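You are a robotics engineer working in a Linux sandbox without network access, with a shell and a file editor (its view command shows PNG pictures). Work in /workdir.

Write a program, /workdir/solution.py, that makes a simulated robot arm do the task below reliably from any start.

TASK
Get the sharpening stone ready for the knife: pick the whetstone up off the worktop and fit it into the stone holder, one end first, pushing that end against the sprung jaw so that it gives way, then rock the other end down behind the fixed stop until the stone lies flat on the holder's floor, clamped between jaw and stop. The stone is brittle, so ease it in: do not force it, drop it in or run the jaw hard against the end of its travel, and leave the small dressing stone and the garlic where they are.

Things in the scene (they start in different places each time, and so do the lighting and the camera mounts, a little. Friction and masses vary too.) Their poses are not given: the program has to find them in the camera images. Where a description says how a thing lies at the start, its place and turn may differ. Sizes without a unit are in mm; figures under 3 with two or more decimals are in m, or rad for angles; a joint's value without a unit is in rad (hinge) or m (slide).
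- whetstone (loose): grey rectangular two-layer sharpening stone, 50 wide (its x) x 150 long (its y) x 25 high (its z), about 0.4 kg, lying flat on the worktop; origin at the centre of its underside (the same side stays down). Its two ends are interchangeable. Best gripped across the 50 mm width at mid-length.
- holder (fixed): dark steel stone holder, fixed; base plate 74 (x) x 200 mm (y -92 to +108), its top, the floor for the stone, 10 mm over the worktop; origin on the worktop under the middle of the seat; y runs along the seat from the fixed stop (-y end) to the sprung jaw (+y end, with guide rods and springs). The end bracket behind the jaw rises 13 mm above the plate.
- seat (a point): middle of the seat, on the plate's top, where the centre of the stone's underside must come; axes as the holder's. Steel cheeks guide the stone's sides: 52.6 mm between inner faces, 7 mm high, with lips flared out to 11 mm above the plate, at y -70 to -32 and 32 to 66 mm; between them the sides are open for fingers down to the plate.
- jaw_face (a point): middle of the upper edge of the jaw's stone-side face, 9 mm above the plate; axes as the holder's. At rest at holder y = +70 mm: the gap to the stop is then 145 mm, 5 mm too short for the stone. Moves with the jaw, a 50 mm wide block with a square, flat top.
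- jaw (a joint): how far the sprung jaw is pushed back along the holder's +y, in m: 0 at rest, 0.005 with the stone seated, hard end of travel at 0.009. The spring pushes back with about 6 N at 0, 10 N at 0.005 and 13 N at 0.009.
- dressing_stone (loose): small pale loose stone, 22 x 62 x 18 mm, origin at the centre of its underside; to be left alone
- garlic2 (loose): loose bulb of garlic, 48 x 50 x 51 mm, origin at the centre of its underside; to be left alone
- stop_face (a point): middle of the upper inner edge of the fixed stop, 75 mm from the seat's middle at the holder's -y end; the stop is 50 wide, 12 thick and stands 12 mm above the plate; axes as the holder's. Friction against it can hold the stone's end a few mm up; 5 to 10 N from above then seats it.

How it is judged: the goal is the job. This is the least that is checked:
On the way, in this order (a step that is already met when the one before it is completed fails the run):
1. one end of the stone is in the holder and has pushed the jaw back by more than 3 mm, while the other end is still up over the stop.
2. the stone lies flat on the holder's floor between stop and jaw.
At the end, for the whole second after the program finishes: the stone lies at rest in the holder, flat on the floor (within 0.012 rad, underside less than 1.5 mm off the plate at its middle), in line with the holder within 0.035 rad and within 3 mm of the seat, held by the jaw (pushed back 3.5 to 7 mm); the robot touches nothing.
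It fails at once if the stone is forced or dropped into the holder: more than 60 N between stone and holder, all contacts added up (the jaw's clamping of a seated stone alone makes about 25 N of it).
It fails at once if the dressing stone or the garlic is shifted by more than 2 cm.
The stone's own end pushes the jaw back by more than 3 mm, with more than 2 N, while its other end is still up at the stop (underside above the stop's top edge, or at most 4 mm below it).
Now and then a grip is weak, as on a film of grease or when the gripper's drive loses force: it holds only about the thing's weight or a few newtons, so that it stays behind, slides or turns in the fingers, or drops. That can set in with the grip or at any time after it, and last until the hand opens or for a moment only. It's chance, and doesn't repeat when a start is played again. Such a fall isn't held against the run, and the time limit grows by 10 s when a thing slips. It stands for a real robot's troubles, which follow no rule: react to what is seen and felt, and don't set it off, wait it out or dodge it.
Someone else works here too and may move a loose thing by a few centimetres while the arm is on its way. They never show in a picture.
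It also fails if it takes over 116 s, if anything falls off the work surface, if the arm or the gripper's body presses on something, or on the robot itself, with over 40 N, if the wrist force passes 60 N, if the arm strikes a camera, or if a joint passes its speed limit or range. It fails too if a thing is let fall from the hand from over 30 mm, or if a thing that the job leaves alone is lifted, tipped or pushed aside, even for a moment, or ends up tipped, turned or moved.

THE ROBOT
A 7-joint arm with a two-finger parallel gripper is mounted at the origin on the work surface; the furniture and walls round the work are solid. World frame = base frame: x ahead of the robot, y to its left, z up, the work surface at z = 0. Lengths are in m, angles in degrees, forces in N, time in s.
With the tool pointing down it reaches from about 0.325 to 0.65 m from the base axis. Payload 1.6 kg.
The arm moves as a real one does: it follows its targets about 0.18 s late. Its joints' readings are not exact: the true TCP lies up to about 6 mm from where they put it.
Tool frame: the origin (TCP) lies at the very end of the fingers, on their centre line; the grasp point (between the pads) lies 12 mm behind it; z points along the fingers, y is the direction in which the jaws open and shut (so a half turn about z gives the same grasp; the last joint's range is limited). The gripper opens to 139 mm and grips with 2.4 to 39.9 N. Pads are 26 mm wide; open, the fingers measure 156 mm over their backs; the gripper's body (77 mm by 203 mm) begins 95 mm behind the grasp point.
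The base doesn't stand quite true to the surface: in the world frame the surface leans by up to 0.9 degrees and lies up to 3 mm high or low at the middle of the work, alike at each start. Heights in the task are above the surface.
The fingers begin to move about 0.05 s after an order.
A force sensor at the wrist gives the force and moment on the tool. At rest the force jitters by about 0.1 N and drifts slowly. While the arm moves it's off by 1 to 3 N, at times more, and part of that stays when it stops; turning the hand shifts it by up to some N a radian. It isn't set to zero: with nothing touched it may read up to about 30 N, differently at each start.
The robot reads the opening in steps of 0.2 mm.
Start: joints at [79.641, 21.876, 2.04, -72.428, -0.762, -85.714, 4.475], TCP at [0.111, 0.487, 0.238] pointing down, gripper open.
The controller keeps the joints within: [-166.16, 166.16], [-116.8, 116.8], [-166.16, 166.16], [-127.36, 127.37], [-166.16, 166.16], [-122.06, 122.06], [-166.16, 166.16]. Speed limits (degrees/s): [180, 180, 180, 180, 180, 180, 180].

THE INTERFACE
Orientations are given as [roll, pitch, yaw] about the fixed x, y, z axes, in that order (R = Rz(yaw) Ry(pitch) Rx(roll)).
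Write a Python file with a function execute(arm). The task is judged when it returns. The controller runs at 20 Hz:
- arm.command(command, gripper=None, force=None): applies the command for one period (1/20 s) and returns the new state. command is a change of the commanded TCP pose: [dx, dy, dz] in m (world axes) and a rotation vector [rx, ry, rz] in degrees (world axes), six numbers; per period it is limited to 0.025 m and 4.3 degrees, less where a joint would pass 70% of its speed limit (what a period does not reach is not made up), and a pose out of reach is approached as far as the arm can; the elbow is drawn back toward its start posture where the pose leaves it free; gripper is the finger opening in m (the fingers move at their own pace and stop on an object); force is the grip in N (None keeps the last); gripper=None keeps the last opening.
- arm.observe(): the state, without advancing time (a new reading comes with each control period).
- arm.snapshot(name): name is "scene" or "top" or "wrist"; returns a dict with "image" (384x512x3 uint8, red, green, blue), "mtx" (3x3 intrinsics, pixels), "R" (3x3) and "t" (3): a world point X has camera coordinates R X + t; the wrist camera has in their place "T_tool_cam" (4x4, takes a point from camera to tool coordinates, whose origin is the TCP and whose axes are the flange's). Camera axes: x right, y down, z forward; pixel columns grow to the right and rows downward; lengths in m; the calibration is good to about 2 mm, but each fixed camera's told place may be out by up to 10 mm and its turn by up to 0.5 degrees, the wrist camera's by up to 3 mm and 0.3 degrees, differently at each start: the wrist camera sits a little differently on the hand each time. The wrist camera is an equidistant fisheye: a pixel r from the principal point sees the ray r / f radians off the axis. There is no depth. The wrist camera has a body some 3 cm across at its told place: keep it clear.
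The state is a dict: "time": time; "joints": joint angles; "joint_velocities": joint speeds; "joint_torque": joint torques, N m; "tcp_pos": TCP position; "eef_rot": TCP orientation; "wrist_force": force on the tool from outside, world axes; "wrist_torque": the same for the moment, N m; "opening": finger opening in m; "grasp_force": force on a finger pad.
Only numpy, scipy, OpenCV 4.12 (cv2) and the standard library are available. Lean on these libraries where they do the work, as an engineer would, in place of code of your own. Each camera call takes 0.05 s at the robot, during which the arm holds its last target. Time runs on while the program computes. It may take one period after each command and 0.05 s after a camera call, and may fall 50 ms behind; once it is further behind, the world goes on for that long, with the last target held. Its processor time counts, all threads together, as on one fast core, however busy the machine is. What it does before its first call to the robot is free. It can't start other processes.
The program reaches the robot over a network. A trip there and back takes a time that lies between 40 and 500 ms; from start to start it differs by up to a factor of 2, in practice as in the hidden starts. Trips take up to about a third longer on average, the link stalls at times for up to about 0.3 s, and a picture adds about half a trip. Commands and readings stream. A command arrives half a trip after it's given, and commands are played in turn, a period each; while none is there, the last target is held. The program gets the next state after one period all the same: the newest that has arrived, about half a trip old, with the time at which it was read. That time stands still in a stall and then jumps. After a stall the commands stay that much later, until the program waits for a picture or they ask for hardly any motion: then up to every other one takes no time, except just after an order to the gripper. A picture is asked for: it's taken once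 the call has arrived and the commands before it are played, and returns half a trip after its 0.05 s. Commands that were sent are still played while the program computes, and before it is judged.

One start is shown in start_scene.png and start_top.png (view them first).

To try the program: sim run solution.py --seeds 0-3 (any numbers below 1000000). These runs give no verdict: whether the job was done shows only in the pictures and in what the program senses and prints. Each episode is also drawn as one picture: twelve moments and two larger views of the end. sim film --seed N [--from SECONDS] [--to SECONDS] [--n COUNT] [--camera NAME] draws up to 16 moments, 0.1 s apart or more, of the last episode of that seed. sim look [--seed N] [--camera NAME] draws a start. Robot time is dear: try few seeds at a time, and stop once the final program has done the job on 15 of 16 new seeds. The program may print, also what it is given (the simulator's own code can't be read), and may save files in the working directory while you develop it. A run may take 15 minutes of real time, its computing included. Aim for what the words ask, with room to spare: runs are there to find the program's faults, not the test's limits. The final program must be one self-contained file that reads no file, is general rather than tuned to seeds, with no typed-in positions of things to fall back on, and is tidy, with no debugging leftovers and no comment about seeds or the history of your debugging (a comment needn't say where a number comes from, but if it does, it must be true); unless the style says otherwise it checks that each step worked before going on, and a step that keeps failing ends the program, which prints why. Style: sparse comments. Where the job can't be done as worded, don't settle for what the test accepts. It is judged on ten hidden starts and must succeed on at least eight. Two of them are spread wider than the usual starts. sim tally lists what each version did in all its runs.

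View /workdir/start_scene.png

View /workdir/start_top.png

```bash
cd /workdir; ls -la; sim --help; sim run --help; sim look --help; sim film --help; nproc; python3 -V
```

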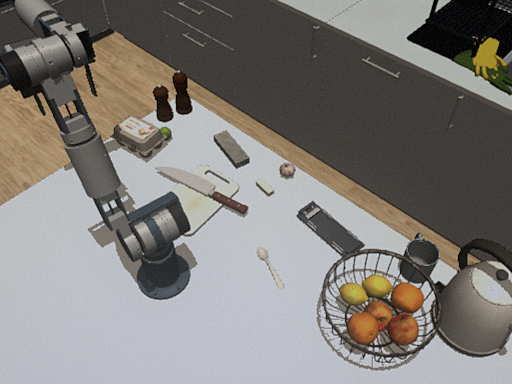

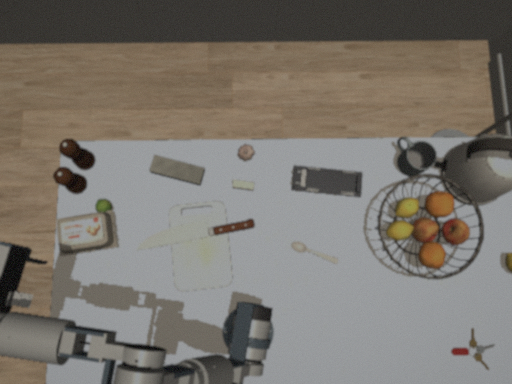

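```text
total 660
drwxr-xr-x  3 agent agent   4096 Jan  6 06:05 .
drwxr-xr-x 23 root  root    4096 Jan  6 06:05 ..
drwxr-xr-x  2 agent agent   4096 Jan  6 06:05 pics
-rw-r--r--  1 agent agent 364264 Jan  1  1970 start_scene.png
-rw-r--r--  1 agent agent 298563 Jan  1  1970 start_top.png
usage: sim [-h] {run,look,film,tally} ...

positional arguments:
  {run,look,film,tally}

options:
  -h, --help            show this help message and exit
usage: sim run [-h] [--seeds SEEDS] [--film] program

positional arguments:
  program

options:
  -h, --help     show this help message and exit
  --seeds SEEDS
  --film
usage: sim look [-h] [--seed SEED] [--camera CAMERA]

options:
  -h, --help       show this help message and exit
  --seed SEED
  --camera CAMERA
usage: sim film [-h] [--seed SEED] [--from START] [--to STOP] [--n N]
                [--camera CAMERA]

options:
  -h, --help       show this help message and exit
  --seed SEED
  --from START
  --to STOP
  --n N
  --camera CAMERA
4
Python 3.13.15
```

```bash
cd /workdir; for s in 0 1 2 3 4 5 6 7; do sim look --seed $s --camera top; done; sim look --seed 0 --camera wrist; sim look --seed 0; ls pics; sim tally
```

```text
picture: /workdir/pics/look_1.png
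picture: /workdir/pics/look_2.png
picture: /workdir/pics/look_3.png
picture: /workdir/pics/look_4.png
picture: /workdir/pics/look_5.png
picture: /workdir/pics/look_6.png
picture: /workdir/pics/look_7.png
picture: /workdir/pics/look_8.png
picture: /workdir/pics/look_9.png
picture: /workdir/pics/look_10.png
look_1.png
look_10.png
look_2.png
look_3.png
look_4.png
look_5.png
look_6.png
look_7.png
look_8.png
look_9.png
no runs yet
```

```bash
cd /workdir; python3 -c "
import cv2,numpy as np
I=[cv2.imread(f'pics/look_{i}.png') for i in range(1,11)]
print([i.shape for i in I])
cv2.imwrite('m.png',np.vstack([np.hstack(I[i:i+3]) for i in (0,3,6)]))
"
```

View /workdir/m.png

```text
[(384, 512, 3), (384, 512, 3), (384, 512, 3), (384, 512, 3), (384, 512, 3), (384, 512, 3), (384, 512, 3), (384, 512, 3), (384, 512, 3), (384, 512, 3)]
```

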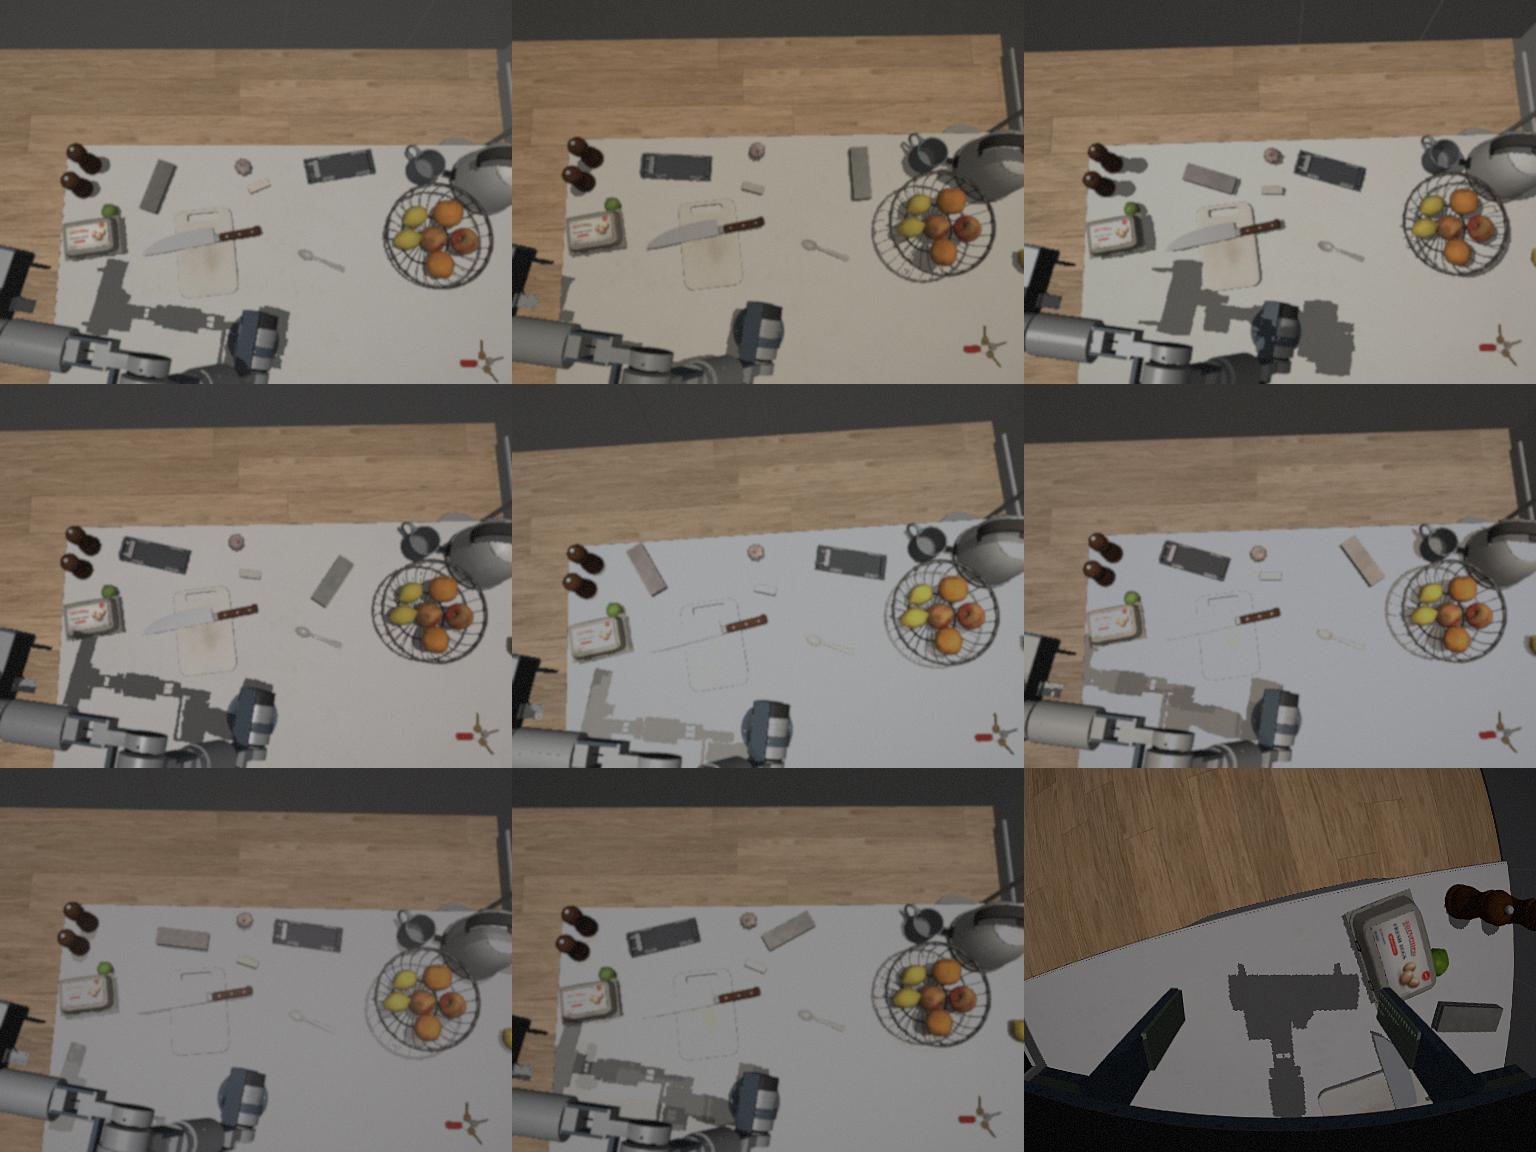

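```bash
cd /workdir; for s in $(seq 8 31); do sim look --seed $s --camera top >/dev/null; done; python3 -c "
import cv2,numpy as np
I=[cv2.imread(f'pics/look_{i}.png')[110:270,40:460] for i in range(11,35)]
cv2.imwrite('m.png',np.vstack([np.hstack(I[i:i+4]) for i in range(0,24,4)]))
"
mkdir -p d; cat > p0.py <<'E'
import numpy as np, pickle
def execute(arm):
    s=arm.observe(); print(s)
    out={}
    for n in ("top","scene","wrist"):
        p=arm.snapshot(n); out[n]=p
        print(n,{k:v for k,v in p.items() if k!='image'}, arm.observe()['time'])
    pickle.dump(out,open('d/p0.pkl','wb'))
    for i in range(10):
        s=arm.command([0,0,0.005,0,0,0]); print(s['time'],s['tcp_pos'],s['wrist_force'])
    for i in range(20):
        s=arm.command([0,0,0,0,0,0]); print(s['time'],s['tcp_pos'],s['wrist_force'])
E
sim run p0.py --seeds 0
```

View /workdir/m.png

```text
seed 0: ran (4.28 s)
  peaks (forces smoothed over 0.04 s; joint_speed as a share of its limit): {'wrist_N': 0.52, 'joint_speed': 0.1}
  printed:
    {'time': 0.0, 'joints': array([ 79.73593074,  22.01285115,   2.17764321, -72.43221084,
            -0.75864073, -85.82918049,   4.51627135]), 'joint_velocities': array([-0.10957591, -0.02149597, -0.07202689,  0.02732519, -0.05757286,
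            0.08756412,  0.03455535]), 'joint_torque': array([ -0.12735037, -17.20328273,  -0.7355804 ,   9.70549729,
            -0.65912715,   0.02608085,   0.06811082]), 'tcp_pos': array([0.10951797, 0.48732426, 0.23718285]), 'eef_rot': array([-179.96094207,    0.26330766,   77.29751892]), 'wrist_force': array([ 2.70213938,  5.12901069, -8.58697804]), 'wrist_torque': array([ 0.13058799, -0.16559325, -0.0592449 ]), 'grasp_force': 0.0, 'opening': 0.13872}
    top {'mtx': array([[474.85711737,   0.        , 249.69683545],
           [  0.        , 474.85711737, 191.08688112],
           [  0.        ,   0.        ,   1.        ]]), 'R': array([[-0.00730518, -0.99991986,  0.01033919],
           [-0.97953156,  0.00507554, -0.20122662],
           [ 0.20115802, -0.01159756, -0.97949015]]), 't': array([0.01023889, 0.4045481 , 1.27874559])} 0.3167
    scene {'mtx': array([[497.58585   ,   0.        , 263.12963077],
           [  0.        , 497.58585   , 191.12846765],
           [  0.        ,   0.        ,   1.        ]]), 'R': array([[ 0.63881815, -0.76907734, -0.02077053],
           [-0.59429577, -0.47613461, -0.64815768],
           [ 0.48859382,  0.42639873, -0.76122284]]), 't': array([-0.25305722,  0.24084408,  1.32654746])} 0.7417
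    wrist {'mtx': array([[297.31863964,   0.        , 255.33353113],
           [  0.        , 297.31863964, 192.33389043],
           [  0.        ,   0.        ,   1.        ]]), 'T_tool_cam': array([[ 1.82522057e-04, -9.62832703e-01, -2.70098414e-01,
             8.29001369e-02],
           [ 9.99999783e-01,  4.59696654e-06,  6.59374134e-04,
            -5.13981554e-04],
           [-6.33625347e-04, -2.70098476e-01,  9.62832494e-01,
            -1.89380576e-01],
           [ 0.00000000e+00,  0.00000000e+00,  0.00000000e+00,
             1.00000000e+00]])} 1.1917
    1.25 [0.10953193 0.48735161 0.2372072 ] [ 2.64835937  5.07988408 -8.68507968]
    1.3 [0.10953832 0.4873501  0.23720759] [ 2.75836372  5.00084962 -8.59553203]
    1.35 [0.10953195 0.48735278 0.23720733] [ 2.78802763  4.89718272 -8.5278775 ]
    1.3917 [0.10953538 0.48735212 0.23720924] [ 2.47566131  5.0186635  -8.59897986]
    1.45 [0.10953531 0.48735001 0.23720817] [ 2.65389584  5.07986396 -8.53124695]
    1.5 [0.109535   0.48735148 0.23720839] [ 2.61174305  5.09404731 -8.63024315]
    1.5333 [0.10953242 0.48735323 0.23723112] [ 2.65751197  5.08298197 -8.81427545]
    1.6 [0.1095323  0.48729348 0.23857515] [ 2.56709323  5.47422438 -9.21382629]
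    1.6417 [0.10974335 0.48738349 0.24059784] [ 2.90144957  5.18326461 -8.53308909]
    1.6917 [0.11018207 0.48746319 0.24394394] [ 2.64638367  5.14221386 -9.43363633]
    1.75 [0.11051439 0.48756173 0.24893461] [ 2.8657477   5.63476801 -9.29569067]
    1.8 [0.11071872 0.48766346 0.2538086 ] [ 2.39425172  5.42187729 -8.97088432]
    1.85 [0.11089528 0.4877119  0.25891422] [ 3.0068275   5.26077571 -9.02449563]
    1.9 [0.11104187 0.48772152 0.26409735] [ 2.9431461   5.19578703 -8.76249635]
    1.95 [0.11116261 0.48770399 0.26928249] [ 3.3397316   5.32738357 -8.92937638]
    1.9917 [0.11124689 0.48768202 0.27358456] [ 2.79140524  5.53117909 -8.70556695]
    2.05 [0.11137982 0.48773795 0.27940779] [ 3.18108045  5.24712237 -8.33952201]
    2.1 [0.11149303 0.48780215 0.28325615] [ 2.48164776  5.21265041 -7.94921272]
    2.15 [0.11151956 0.48771674 0.28561894] [ 2.44216934  5.5022915  -8.71185369]
    2.1917 [0.11150335 0.48760742 0.28674269] [ 2.41900459  5.25496825 -8.74227413]
    2.25 [0.11147656 0.48744967 0.28762968] [ 2.47028827  5.35816534 -8.61360733]
    2.3 [0.11146854 0.48736626 0.28802285] [ 2.36716329  5.47705817 -8.67272392]
    2.35 [0.11146542 0.48732146 0.28824022] [ 2.53265202  5.20174424 -8.65481285]
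    2.4 [0.11146593 0.48729883 0.28836146] [ 2.484338    5.43141362 -8.83928259]
    2.4333 [0.11146694 0.48729444 0.28841178] [ 2.42006153  5.24137455 -8.86149107]
    2.4917 [0.11146635 0.48730075 0.28846675] [ 2.47767324  5.15034671 -8.95248019]
    2.5417 [0.11146677 0.48731117 0.28849289] [ 2.39167544  5.23317924 -8.92553748]
    2.6 [0.11146717 0.48732584 0.28851117] [ 2.48698543  5.3300439  -8.76252968]
    2.6417 [0.11146802 0.48733554 0.28851774] [ 2.5047137   5.35904521 -8.99779588]
    2.7 [0.11146573 0.48734851 0.28852319] [ 2.59463092  5.4123324  -8.9074505 ]
seed 0 drawn, picture: /workdir/pics/film_1_0.png
1 run
```

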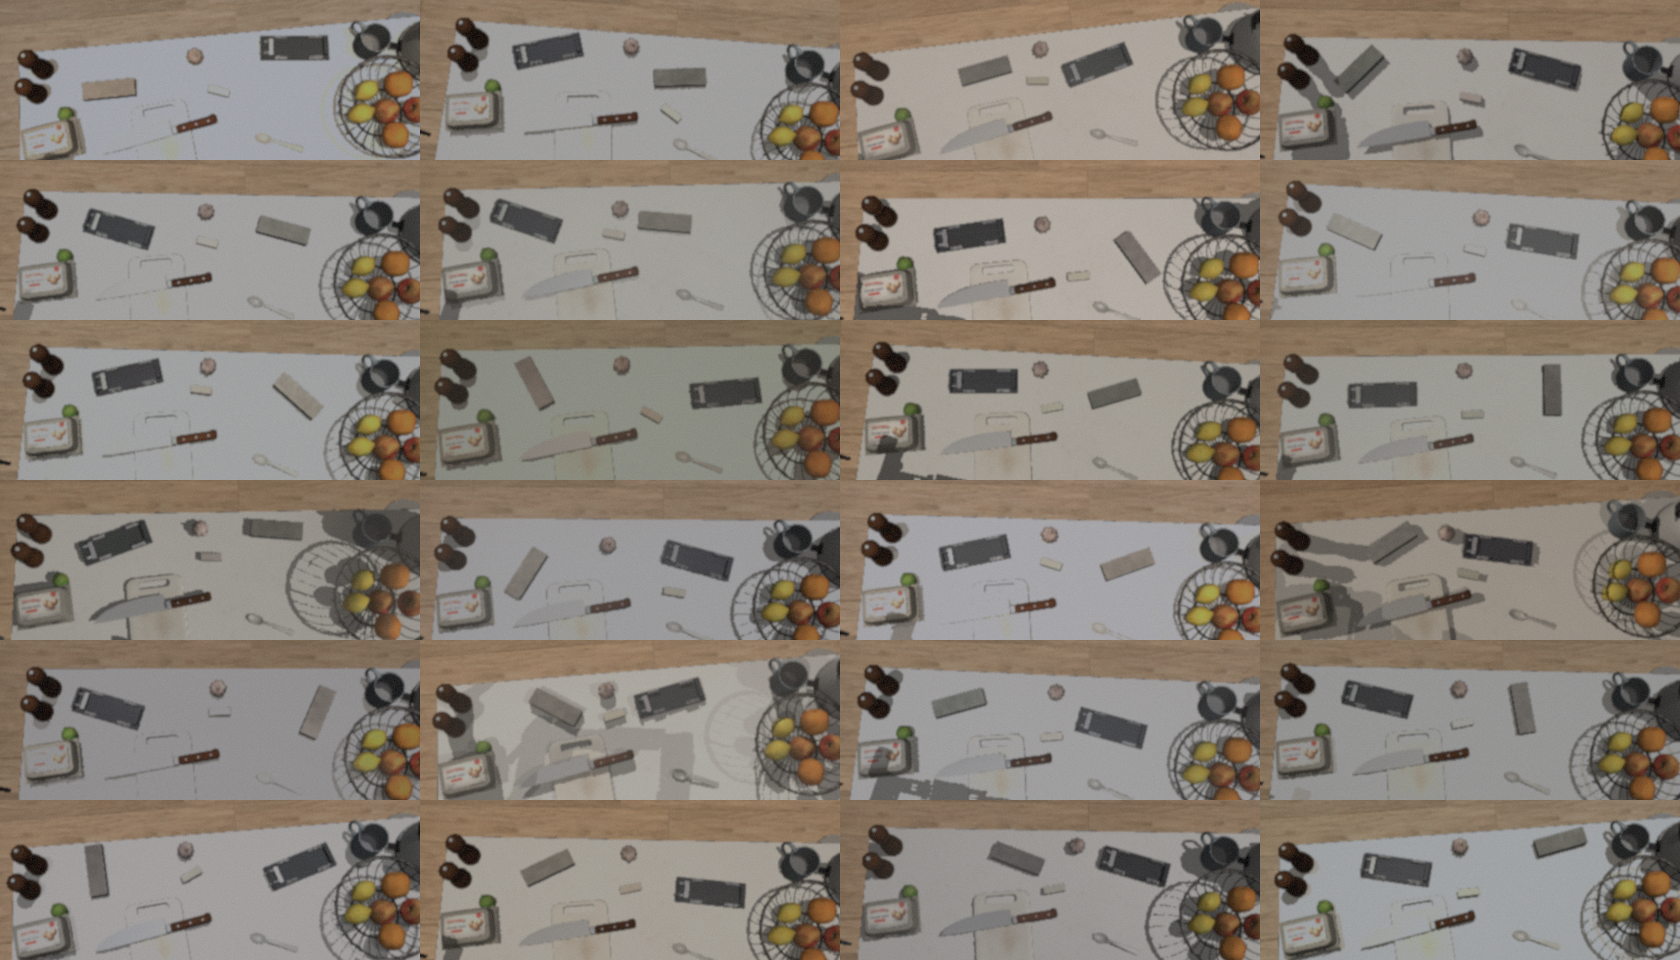

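```bash
cd /workdir; for s in $(seq 32 71); do sim look --seed $s --camera top >/dev/null; done; cat > t0.py <<'E'
import cv2,numpy as np,pickle
d=pickle.load(open('d/p0.pkl','rb'))['top']
def rect(img,z=0.02,res=0.002):
    xs=np.arange(0.70,0.2,-res); ys=np.arange(0.5,-0.5,-res)
    X,Y=np.meshgrid(xs,ys,indexing='ij')
    P=np.stack([X,Y,0*X+z],-1)@d['R'].T+d['t']
    u=P@d['mtx'].T; u=(u[...,:2]/u[...,2:]).astype(np.float32)
    return cv2.remap(img,u[...,0],u[...,1],cv2.INTER_CUBIC)
I=[cv2.resize(rect(cv2.imread(f'pics/look_{i}.png')),None,fx=1.6,fy=1.6,interpolation=cv2.INTER_CUBIC) for i in (1,6,14,18,23,26,28,33)]
cv2.imwrite('m.png',np.vstack([np.hstack(I[i:i+2]) for i in range(0,8,2)]))
I=[cv2.imread(f'pics/look_{i}.png')[110:270,40:460] for i in range(35,75)]
cv2.imwrite('m2.png',np.vstack([np.hstack(I[i:i+4]) for i in range(0,40,4)]))
E
python3 t0.py
```

View /workdir/m.png

View /workdir/m2.png

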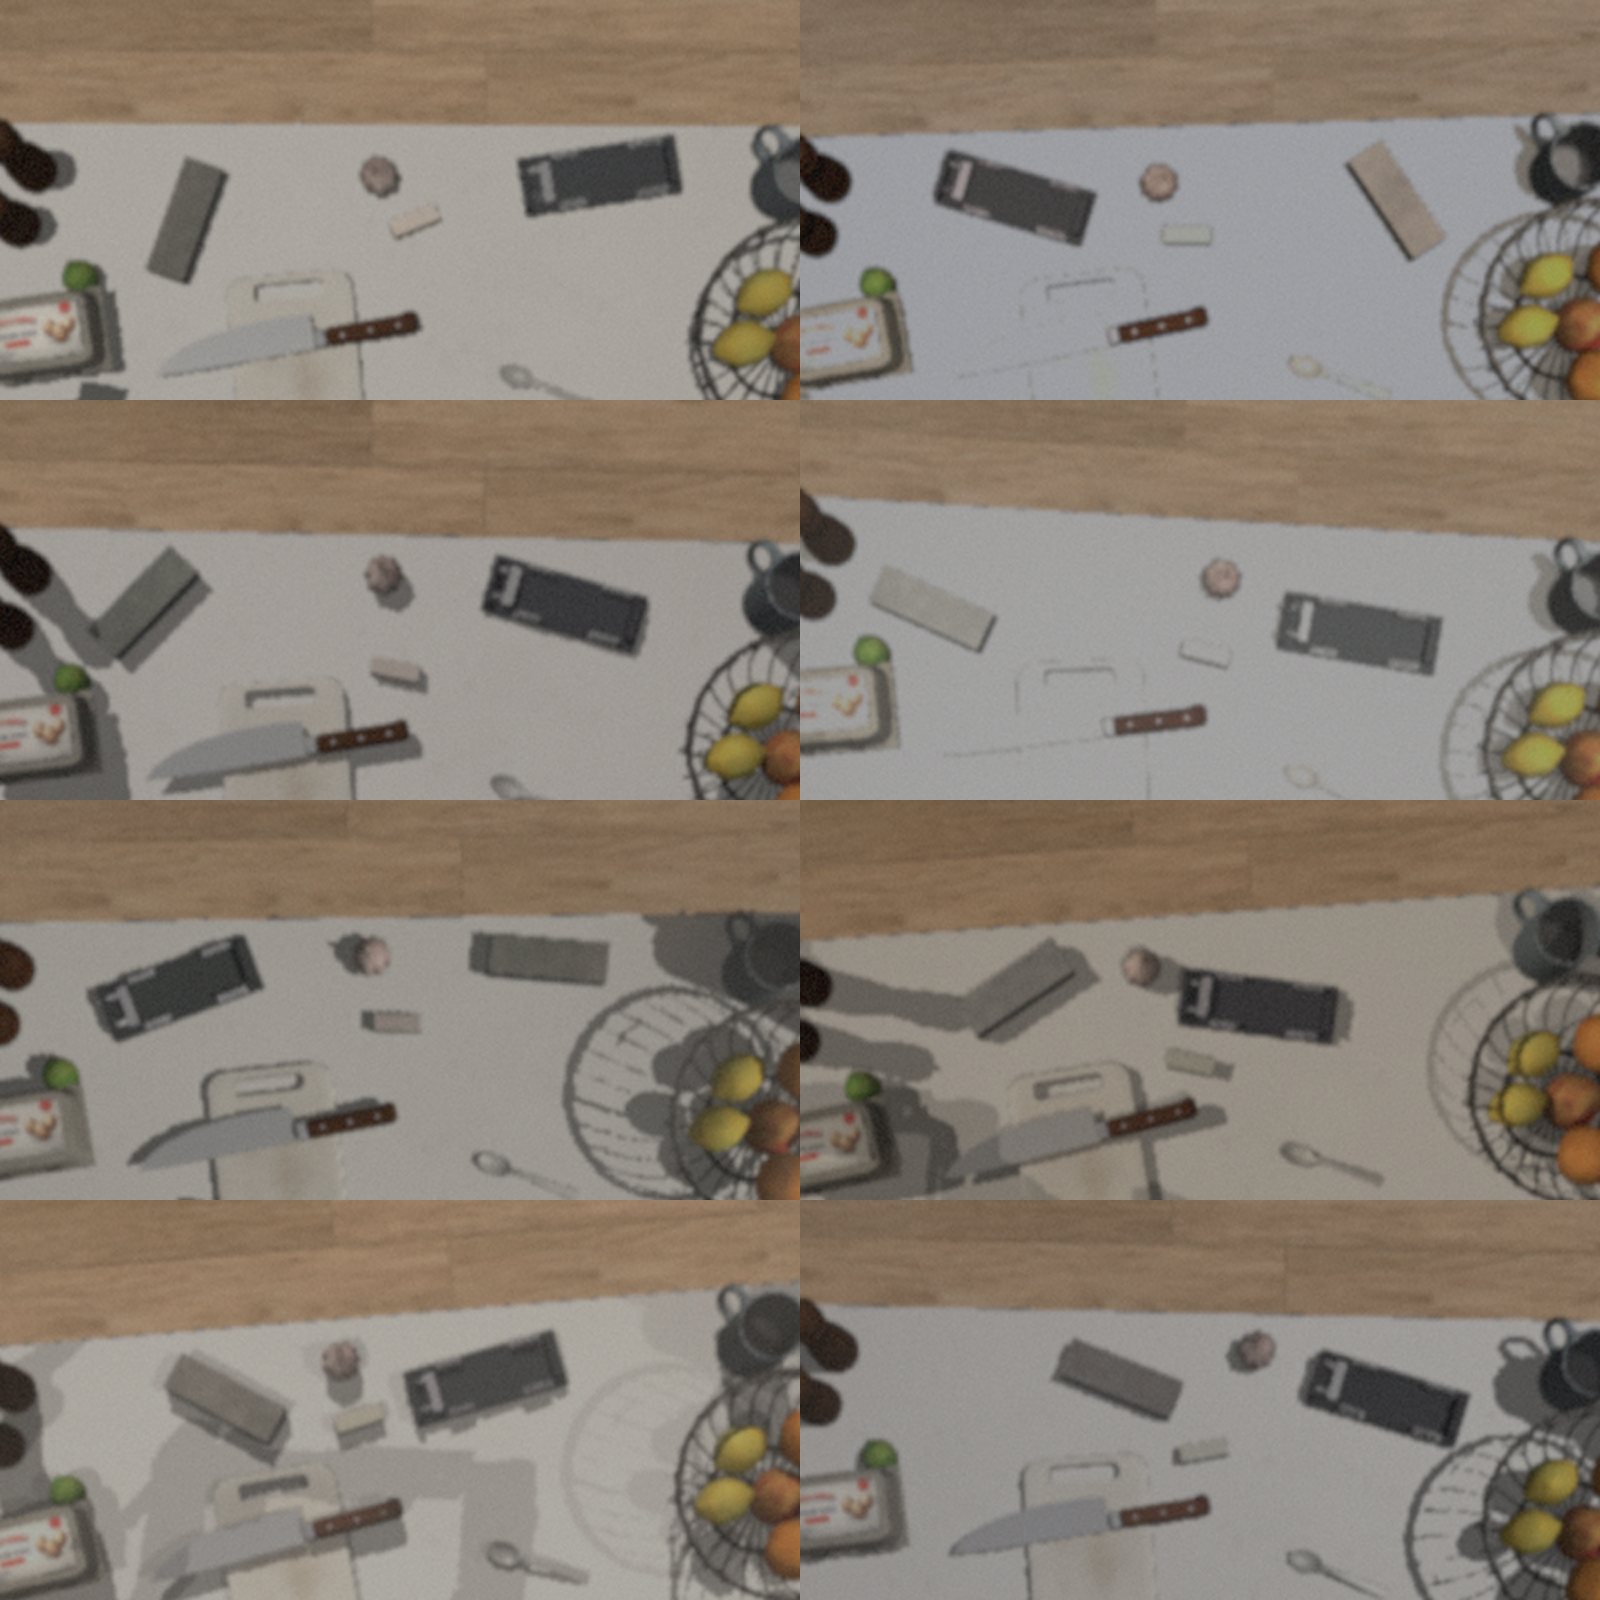

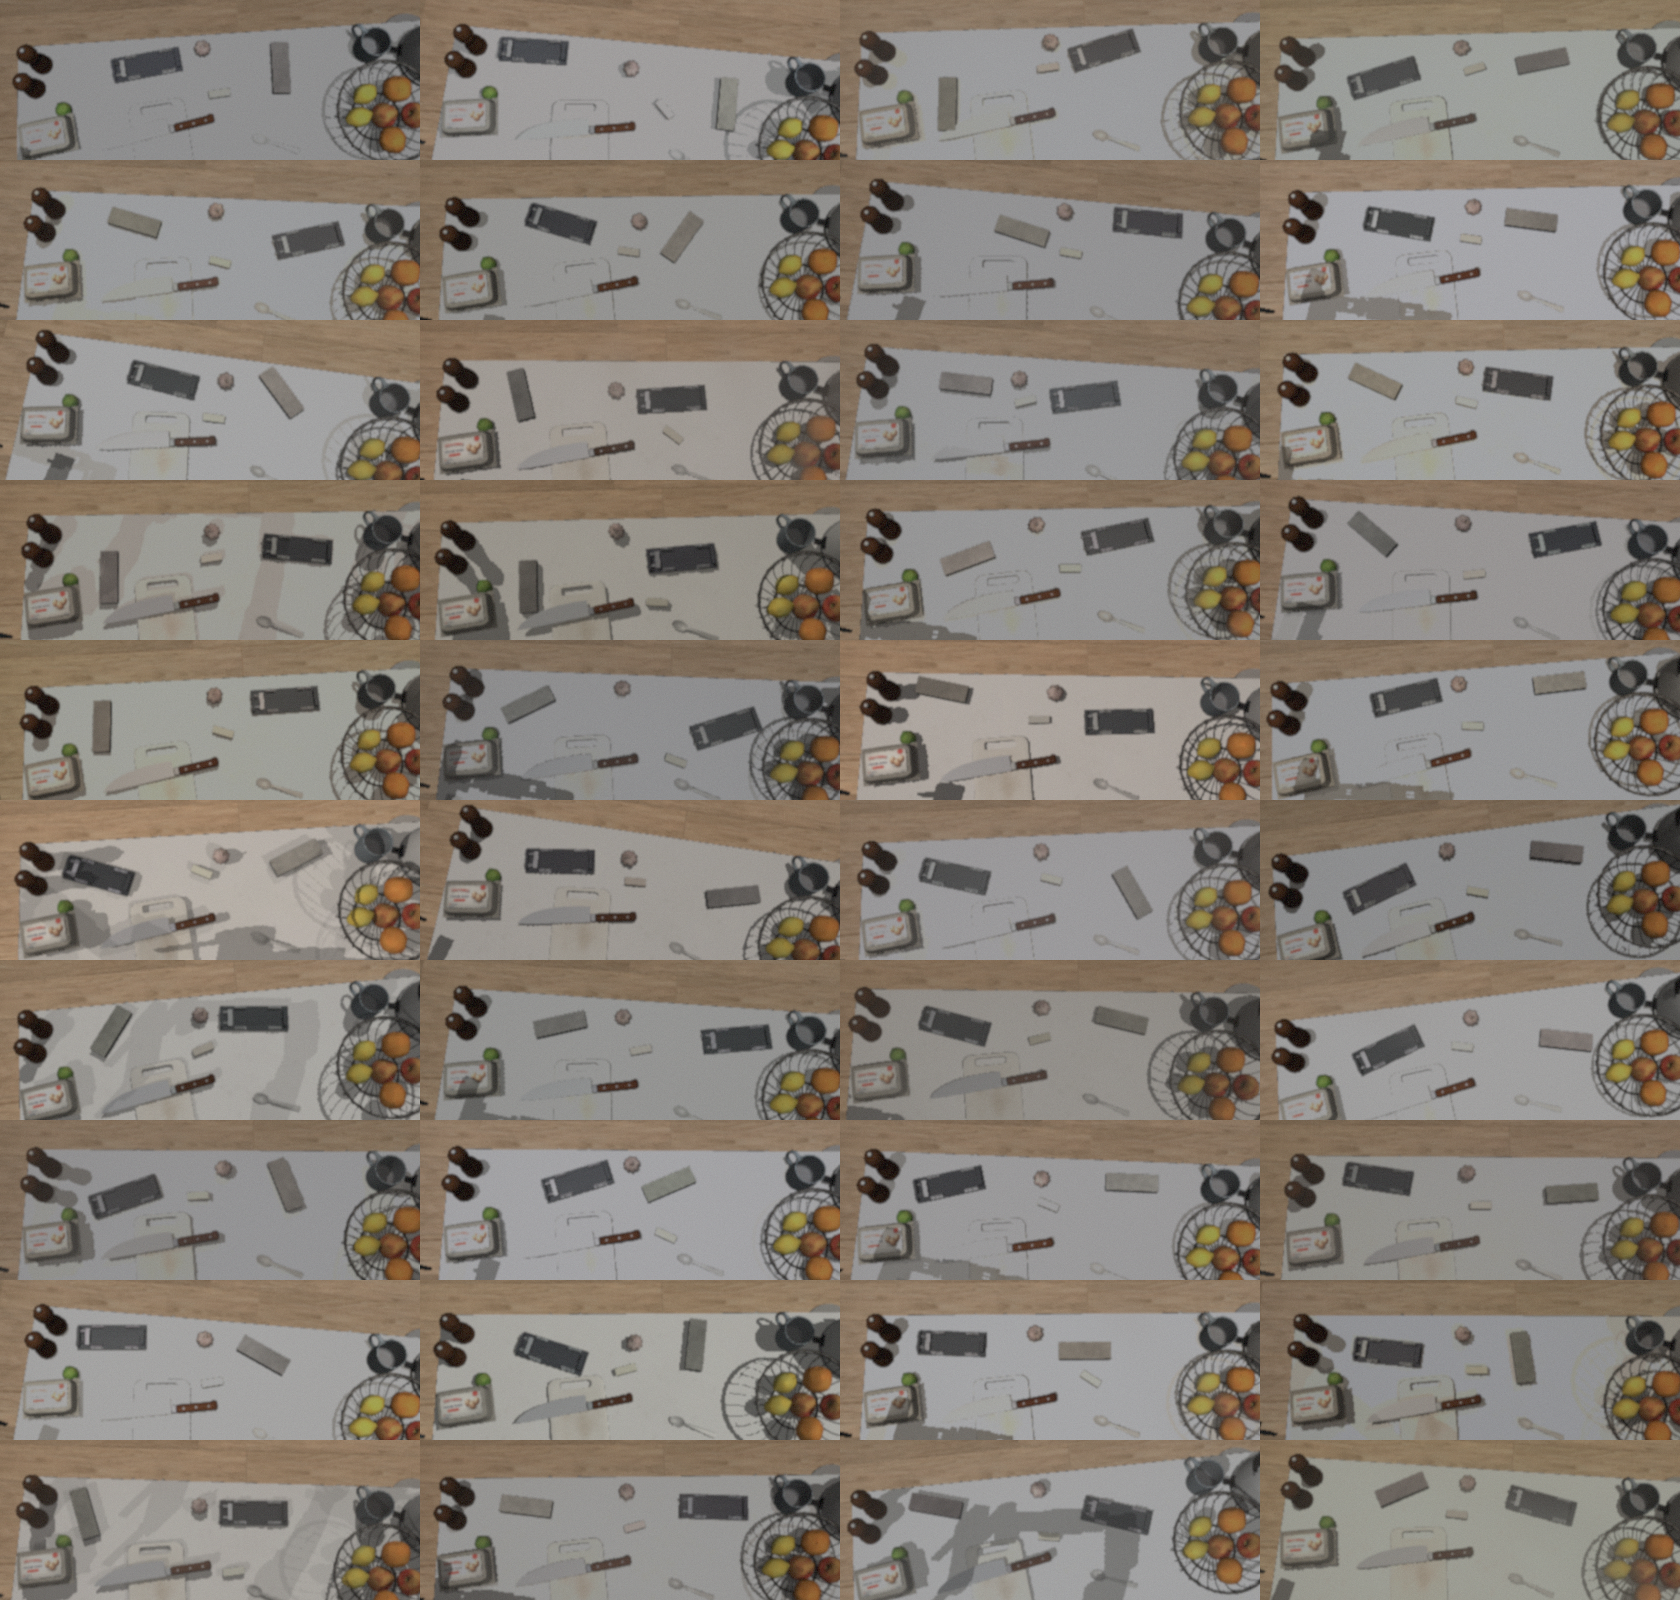

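```bash
cd /workdir; cat > top.py <<'E'
import cv2,numpy as np
def rectangles(shot, width, length, z, count=4):
    res=0.003; n=340
    g=(np.arange(n)-n/2)*res
    X,Y=np.meshgrid(g+0.47,g,indexing='ij')
    u=(np.stack([X,Y,0*X+z],-1)@shot['R'].T+shot['t'])@shot['mtx'].T
    u=(u[...,:2]/u[...,2:]).astype(np.float32)
    img=np.log(cv2.remap(shot['image'],u[...,0],u[...,1],cv2.INTER_LINEAR).astype(np.float32)+8)
    grey=img.mean(2)
    w,l=width/res,length/res
    reach=((np.hypot(X,Y)<0.70)&(X>0.30)).astype(np.uint8)
    found=[]
    def sh(a,dx,dy): return np.roll(a,(-int(round(dy)),-int(round(dx))),(0,1))
    for ang in np.arange(0,180,5.):
        M=cv2.getRotationMatrix2D((n/2,n/2),ang,1)
        a=cv2.warpAffine(grey,M,(n,n),borderMode=cv2.BORDER_REPLICATE)
        k=(int(l-3)|1,int(w-3)|1)
        m=cv2.blur(a,k); sd=np.sqrt(np.maximum(cv2.blur(a*a,k)-m*m,0))
        side=cv2.blur(a,(int(l/3)|1,3)); end=cv2.blur(a,(3,int(w-3)|1))
        c=[sh(side,i*l/3,j*(w/2+2.5))-m for i in(-1,0,1) for j in(-1,1)]+[sh(end,j*(l/2+2.5),0)-m for j in(-1,1)]
        c=np.clip(np.array(c)/(sd+0.02),-1,4)
        s=c.mean(0)*cv2.warpAffine(reach,M,(n,n))
        ys,xs=np.nonzero((s==cv2.dilate(s,np.ones((11,11))))&(s>0.8))
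        Mi=cv2.invertAffineTransform(M)
        for x,y in zip(xs,ys):
            q=Mi@[x,y,1]
            found.append((s[y,x],0.47+(q[1]-n/2)*res,(q[0]-n/2)*res,-ang,m[y,x]))
    found.sort(reverse=True); out=[]
    for f in found:
        if all(np.hypot(f[1]-o[1],f[2]-o[2])>0.04 for o in out): out.append(f)
        if len(out)==count: break
    return out
if __name__=='__main__':
    import pickle,time
    d=pickle.load(open('d/p0.pkl','rb'))['top']
    I=[]
    for i in list(range(1,9))+list(range(11,75)):
        im=cv2.imread(f'pics/look_{i}.png'); d['image']=im[...,::-1].copy()
        t=time.time()
        H=rectangles(d,0.074,0.2,0.012); S=rectangles(d,0.05,0.15,0.02)
        S=[s for s in S if np.hypot(s[1]-H[0][1],s[2]-H[0][2])>0.08]
        print(i,round(time.time()-t,2),[(round(float(h[0]),1),round(float(h[4]),1)) for h in H],[round(float(h[0]),1) for h in S])
        for f,w,l,col in((H[0],.074,.2,(0,0,255)),(S[0],.05,.15,(0,255,0))):
            a=np.radians(f[3]); R=np.array([[np.cos(a),-np.sin(a)],[np.sin(a),np.cos(a)]])
            P=np.array([[-w,-l],[w,-l],[w,l],[-w,l]])/2@R.T+f[1:3]
            u=(np.c_[P,[.02]*4]@d['R'].T+d['t'])@d['mtx'].T
            cv2.polylines(im,[np.int32(u[:,:2]/u[:,2:]*16)],True,col,1,cv2.LINE_AA,4)
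        I.append(im[120:250,90:420])
    cv2.imwrite('m.png',np.vstack([np.hstack(I[i:i+6]) for i in range(0,72,6)]))
E
python3 top.py
```

View /workdir/m.png

```text
1 2.1 [(4.0, 4.3), (1.7, 4.8), (1.7, 4.7), (1.7, 4.8)] [4.0, 4.0, 3.2]
2 2.1 [(4.0, 4.3), (2.1, 4.3), (2.0, 4.4), (2.0, 4.1)] [4.0, 2.4, 2.3]
3 1.88 [(4.0, 4.3), (1.8, 4.5), (1.8, 4.5), (1.7, 4.8)] [3.9, 3.2, 2.7]
4 1.73 [(4.0, 4.3), (1.8, 4.4), (1.8, 4.8), (1.7, 4.4)] [4.0, 3.0, 2.8]
5 1.75 [(3.7, 4.4), (1.9, 4.8), (1.8, 4.6), (1.7, 4.9)] [4.0, 2.5, 2.1]
6 1.91 [(3.7, 4.4), (1.7, 4.8), (1.7, 4.8), (1.6, 4.8)] [2.9, 2.9, 2.3]
7 2.16 [(3.4, 4.5), (1.9, 4.2), (1.7, 4.7), (1.7, 4.7)] [3.8, 2.1, 2.0]
8 2.04 [(4.0, 4.2), (2.1, 4.2), (1.9, 4.7), (1.7, 4.4)] [4.0, 2.2, 2.1]
11 2.05 [(3.3, 4.4), (2.0, 4.5), (1.6, 4.9), (1.6, 4.9)] [4.0, 3.4, 2.1]
12 2.14 [(4.0, 4.4), (1.8, 4.2), (1.6, 4.8), (1.6, 4.8)] [4.0, 2.8, 2.4]
13 2.11 [(4.0, 4.4), (2.0, 4.4), (2.0, 4.5), (1.9, 4.3)] [4.0, 2.3]
14 1.77 [(4.0, 4.2), (2.4, 4.1), (1.9, 4.6), (1.8, 4.5)] [2.8, 2.7, 2.6]
15 2.22 [(3.7, 4.4), (2.1, 4.1), (2.0, 4.5), (1.7, 4.8)] [4.0, 2.1, 2.0]
16 2.31 [(4.0, 4.4), (2.1, 4.4), (1.8, 4.8), (1.7, 4.8)] [4.0, 2.9, 2.6]
17 2.2 [(4.0, 4.3), (2.2, 4.1), (1.6, 4.8), (1.6, 4.9)] [4.0, 2.9, 2.3]
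18 2.16 [(3.3, 4.6), (1.8, 4.3), (1.6, 4.9), (1.6, 4.9)] [2.8, 2.2, 2.1]
19 2.25 [(3.8, 4.4), (2.1, 4.1), (1.8, 4.4), (1.7, 4.8)] [2.6, 2.4, 2.3]
20 2.12 [(4.0, 4.3), (1.8, 4.3), (1.8, 4.7), (1.6, 4.7)] [3.9, 2.6, 2.5]
21 2.04 [(4.0, 4.3), (1.9, 4.2), (1.7, 4.4), (1.6, 4.8)] [4.0, 4.0, 2.5]
22 1.72 [(4.0, 4.4), (2.0, 4.1), (1.9, 4.4), (1.7, 4.3)] [4.0, 2.4]
23 2.0 [(3.1, 4.3), (2.9, 4.2), (2.1, 4.6), (1.9, 4.8)] [3.7, 3.1, 2.1]
24 2.16 [(4.0, 4.4), (2.4, 4.0), (1.9, 4.4), (1.8, 4.8)] [4.0, 2.8, 2.2]
25 2.39 [(3.3, 4.5), (2.1, 4.2), (1.9, 4.9), (1.7, 4.9)] [4.0, 2.8, 2.0]
26 2.04 [(3.7, 4.2), (2.0, 4.6), (1.9, 4.1), (1.7, 4.7)] [3.1, 2.6, 2.3]
27 2.0 [(3.3, 4.4), (1.9, 4.7), (1.8, 4.7), (1.7, 4.7)] [3.3, 2.5, 2.0]
28 2.13 [(3.8, 4.4), (2.0, 4.8), (2.0, 4.3), (1.7, 4.9)] [2.7, 2.5, 2.5]
29 2.05 [(4.0, 4.4), (2.4, 4.3), (1.7, 4.8), (1.7, 4.8)] [4.0, 2.3, 2.1]
30 1.81 [(4.0, 4.3), (2.1, 4.0), (1.9, 4.4), (1.8, 4.8)] [4.0, 2.1]
31 1.65 [(3.1, 4.4), (1.8, 4.3), (1.8, 4.7), (1.7, 4.4)] [4.0, 2.5, 2.1]
32 1.76 [(3.9, 4.3), (2.0, 4.1), (2.0, 4.4), (1.9, 4.8)] [4.0, 2.3, 2.2]
33 1.79 [(3.9, 4.2), (2.8, 4.0), (1.8, 4.1), (1.8, 4.7)] [4.0, 2.9, 2.7]
34 1.9 [(3.8, 4.4), (1.7, 4.3), (1.6, 4.2), (1.6, 4.9)] [4.0, 2.8, 2.6]
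35 1.79 [(3.7, 4.4), (1.8, 4.7), (1.7, 4.7), (1.7, 4.7)] [4.0, 2.4, 2.0]
36 1.8 [(4.0, 4.5), (2.3, 4.1), (2.1, 4.8), (1.9, 4.8)] [3.4, 3.0]
37 1.71 [(3.7, 4.5), (2.0, 4.4), (1.9, 4.5), (1.8, 4.8)] [4.0, 2.5, 2.2]
38 2.21 [(4.0, 4.5), (1.7, 4.8), (1.6, 4.8), (1.6, 4.8)] [4.0, 2.4, 2.3]
39 2.04 [(3.6, 4.5), (1.8, 4.3), (1.6, 4.5), (1.6, 4.8)] [3.9, 3.4, 2.6]
40 1.99 [(4.0, 4.3), (1.8, 4.8), (1.7, 4.8), (1.7, 4.8)] [4.0, 3.2, 2.9]
41 2.1 [(3.7, 4.4), (1.6, 4.8), (1.6, 4.8), (1.6, 4.8)] [4.0, 3.3, 2.1]
42 1.86 [(3.4, 4.4), (1.7, 4.9), (1.7, 4.9), (1.7, 4.9)] [3.9, 3.5, 2.0]
43 2.1 [(4.0, 4.4), (2.0, 4.9), (1.6, 4.9), (1.5, 4.9)] [4.0, 2.7, 2.6]
44 1.79 [(3.9, 4.4), (2.4, 4.3), (2.4, 4.5), (1.6, 4.8)] [4.0, 3.0, 2.6]
45 2.12 [(3.7, 4.5), (3.0, 4.2), (1.6, 4.6), (1.5, 4.8)] [3.2, 2.8, 2.5]
46 1.92 [(4.0, 4.4), (1.9, 4.4), (1.8, 4.8), (1.7, 4.8)] [4.0, 2.4, 2.3]
47 2.55 [(4.0, 4.2), (2.3, 4.1), (1.9, 4.8), (1.8, 4.8)] [4.0, 3.0, 2.8]
48 2.47 [(4.0, 4.2), (2.5, 4.1), (2.1, 4.5), (1.8, 4.4)] [3.7, 3.6, 2.5]
49 1.92 [(3.7, 4.4), (1.6, 4.8), (1.6, 4.8), (1.5, 4.8)] [3.8, 2.5, 2.4]
50 2.24 [(3.4, 4.3), (1.7, 4.8), (1.6, 4.8), (1.6, 4.8)] [4.0, 2.9, 2.3]
51 1.92 [(3.8, 4.4), (2.0, 4.1), (1.8, 4.4), (1.8, 4.8)] [4.0, 3.9, 2.4]
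52 2.14 [(3.9, 4.3), (2.0, 4.2), (1.8, 4.3), (1.6, 4.7)] [4.0, 3.1, 2.6]
53 2.39 [(4.0, 4.3), (1.9, 4.8), (1.8, 4.4), (1.7, 4.7)] [3.6, 3.6, 2.7]
54 2.01 [(3.9, 4.4), (1.7, 4.8), (1.7, 4.8), (1.6, 4.8)] [3.8, 2.1, 2.1]
55 1.68 [(3.4, 4.2), (2.4, 4.9), (1.8, 4.6), (1.8, 4.7)] [3.4, 2.3, 2.1]
56 1.15 [(4.0, 4.3), (1.7, 4.8), (1.6, 4.8), (1.6, 4.7)] [4.0, 2.6, 2.3]
57 0.96 [(4.0, 4.5), (1.8, 4.6), (1.7, 4.8), (1.7, 4.4)] [4.0, 3.5, 2.1]
58 0.96 [(4.0, 4.3), (1.8, 4.2), (1.8, 4.2), (1.7, 4.3)] [3.9, 2.4, 2.3]
59 0.99 [(4.0, 4.3), (2.0, 4.4), (1.9, 4.4), (1.8, 4.9)] [4.0, 2.8, 2.7]
60 0.89 [(4.0, 4.3), (1.7, 4.8), (1.6, 4.8), (1.6, 4.8)] [4.0, 3.6, 2.1]
61 0.91 [(4.0, 4.3), (2.6, 4.2), (1.9, 4.3), (1.9, 4.7)] [4.0, 2.3]
62 0.96 [(3.7, 4.4), (1.8, 4.8), (1.8, 4.8), (1.8, 4.5)] [4.0, 2.4, 2.2]
63 1.26 [(4.0, 4.4), (2.0, 4.7), (1.8, 4.8), (1.8, 4.5)] [3.9, 3.9, 2.3]
64 0.96 [(3.4, 4.5), (1.7, 4.9), (1.7, 4.9), (1.7, 4.9)] [4.0, 3.3, 2.1]
65 0.91 [(3.3, 4.3), (2.0, 4.2), (1.8, 4.8), (1.7, 4.8)] [3.5, 2.0, 2.0]
66 0.84 [(4.0, 4.3), (3.1, 4.1), (1.9, 4.3), (1.8, 4.8)] [4.0, 3.7, 2.8]
67 0.89 [(3.5, 4.5), (2.1, 4.9), (1.9, 4.9), (1.7, 4.9)] [4.0, 2.9, 2.1]
68 1.1 [(4.0, 4.3), (3.3, 4.1), (2.0, 4.3), (2.0, 4.7)] [3.4, 2.9, 2.5]
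69 1.66 [(3.9, 4.4), (1.9, 4.9), (1.7, 4.3), (1.7, 4.9)] [4.0, 2.7, 2.2]
70 1.31 [(3.9, 4.3), (1.9, 4.7), (1.8, 4.7), (1.8, 4.7)] [4.0, 2.8, 2.4]
71 1.16 [(3.8, 4.4), (3.5, 4.2), (1.8, 4.9), (1.8, 4.8)] [3.9, 3.6, 2.3]
72 1.29 [(4.0, 4.3), (2.0, 4.1), (1.8, 4.2), (1.8, 4.8)] [4.0, 2.3, 2.0]
73 1.34 [(3.7, 4.4), (2.4, 4.9), (2.0, 4.7), (2.0, 4.9)] [4.0, 2.7, 2.5]
74 1.27 [(4.0, 4.5), (2.7, 4.1), (2.0, 4.5), (1.6, 4.8)] [4.0, 2.5, 2.4]
```

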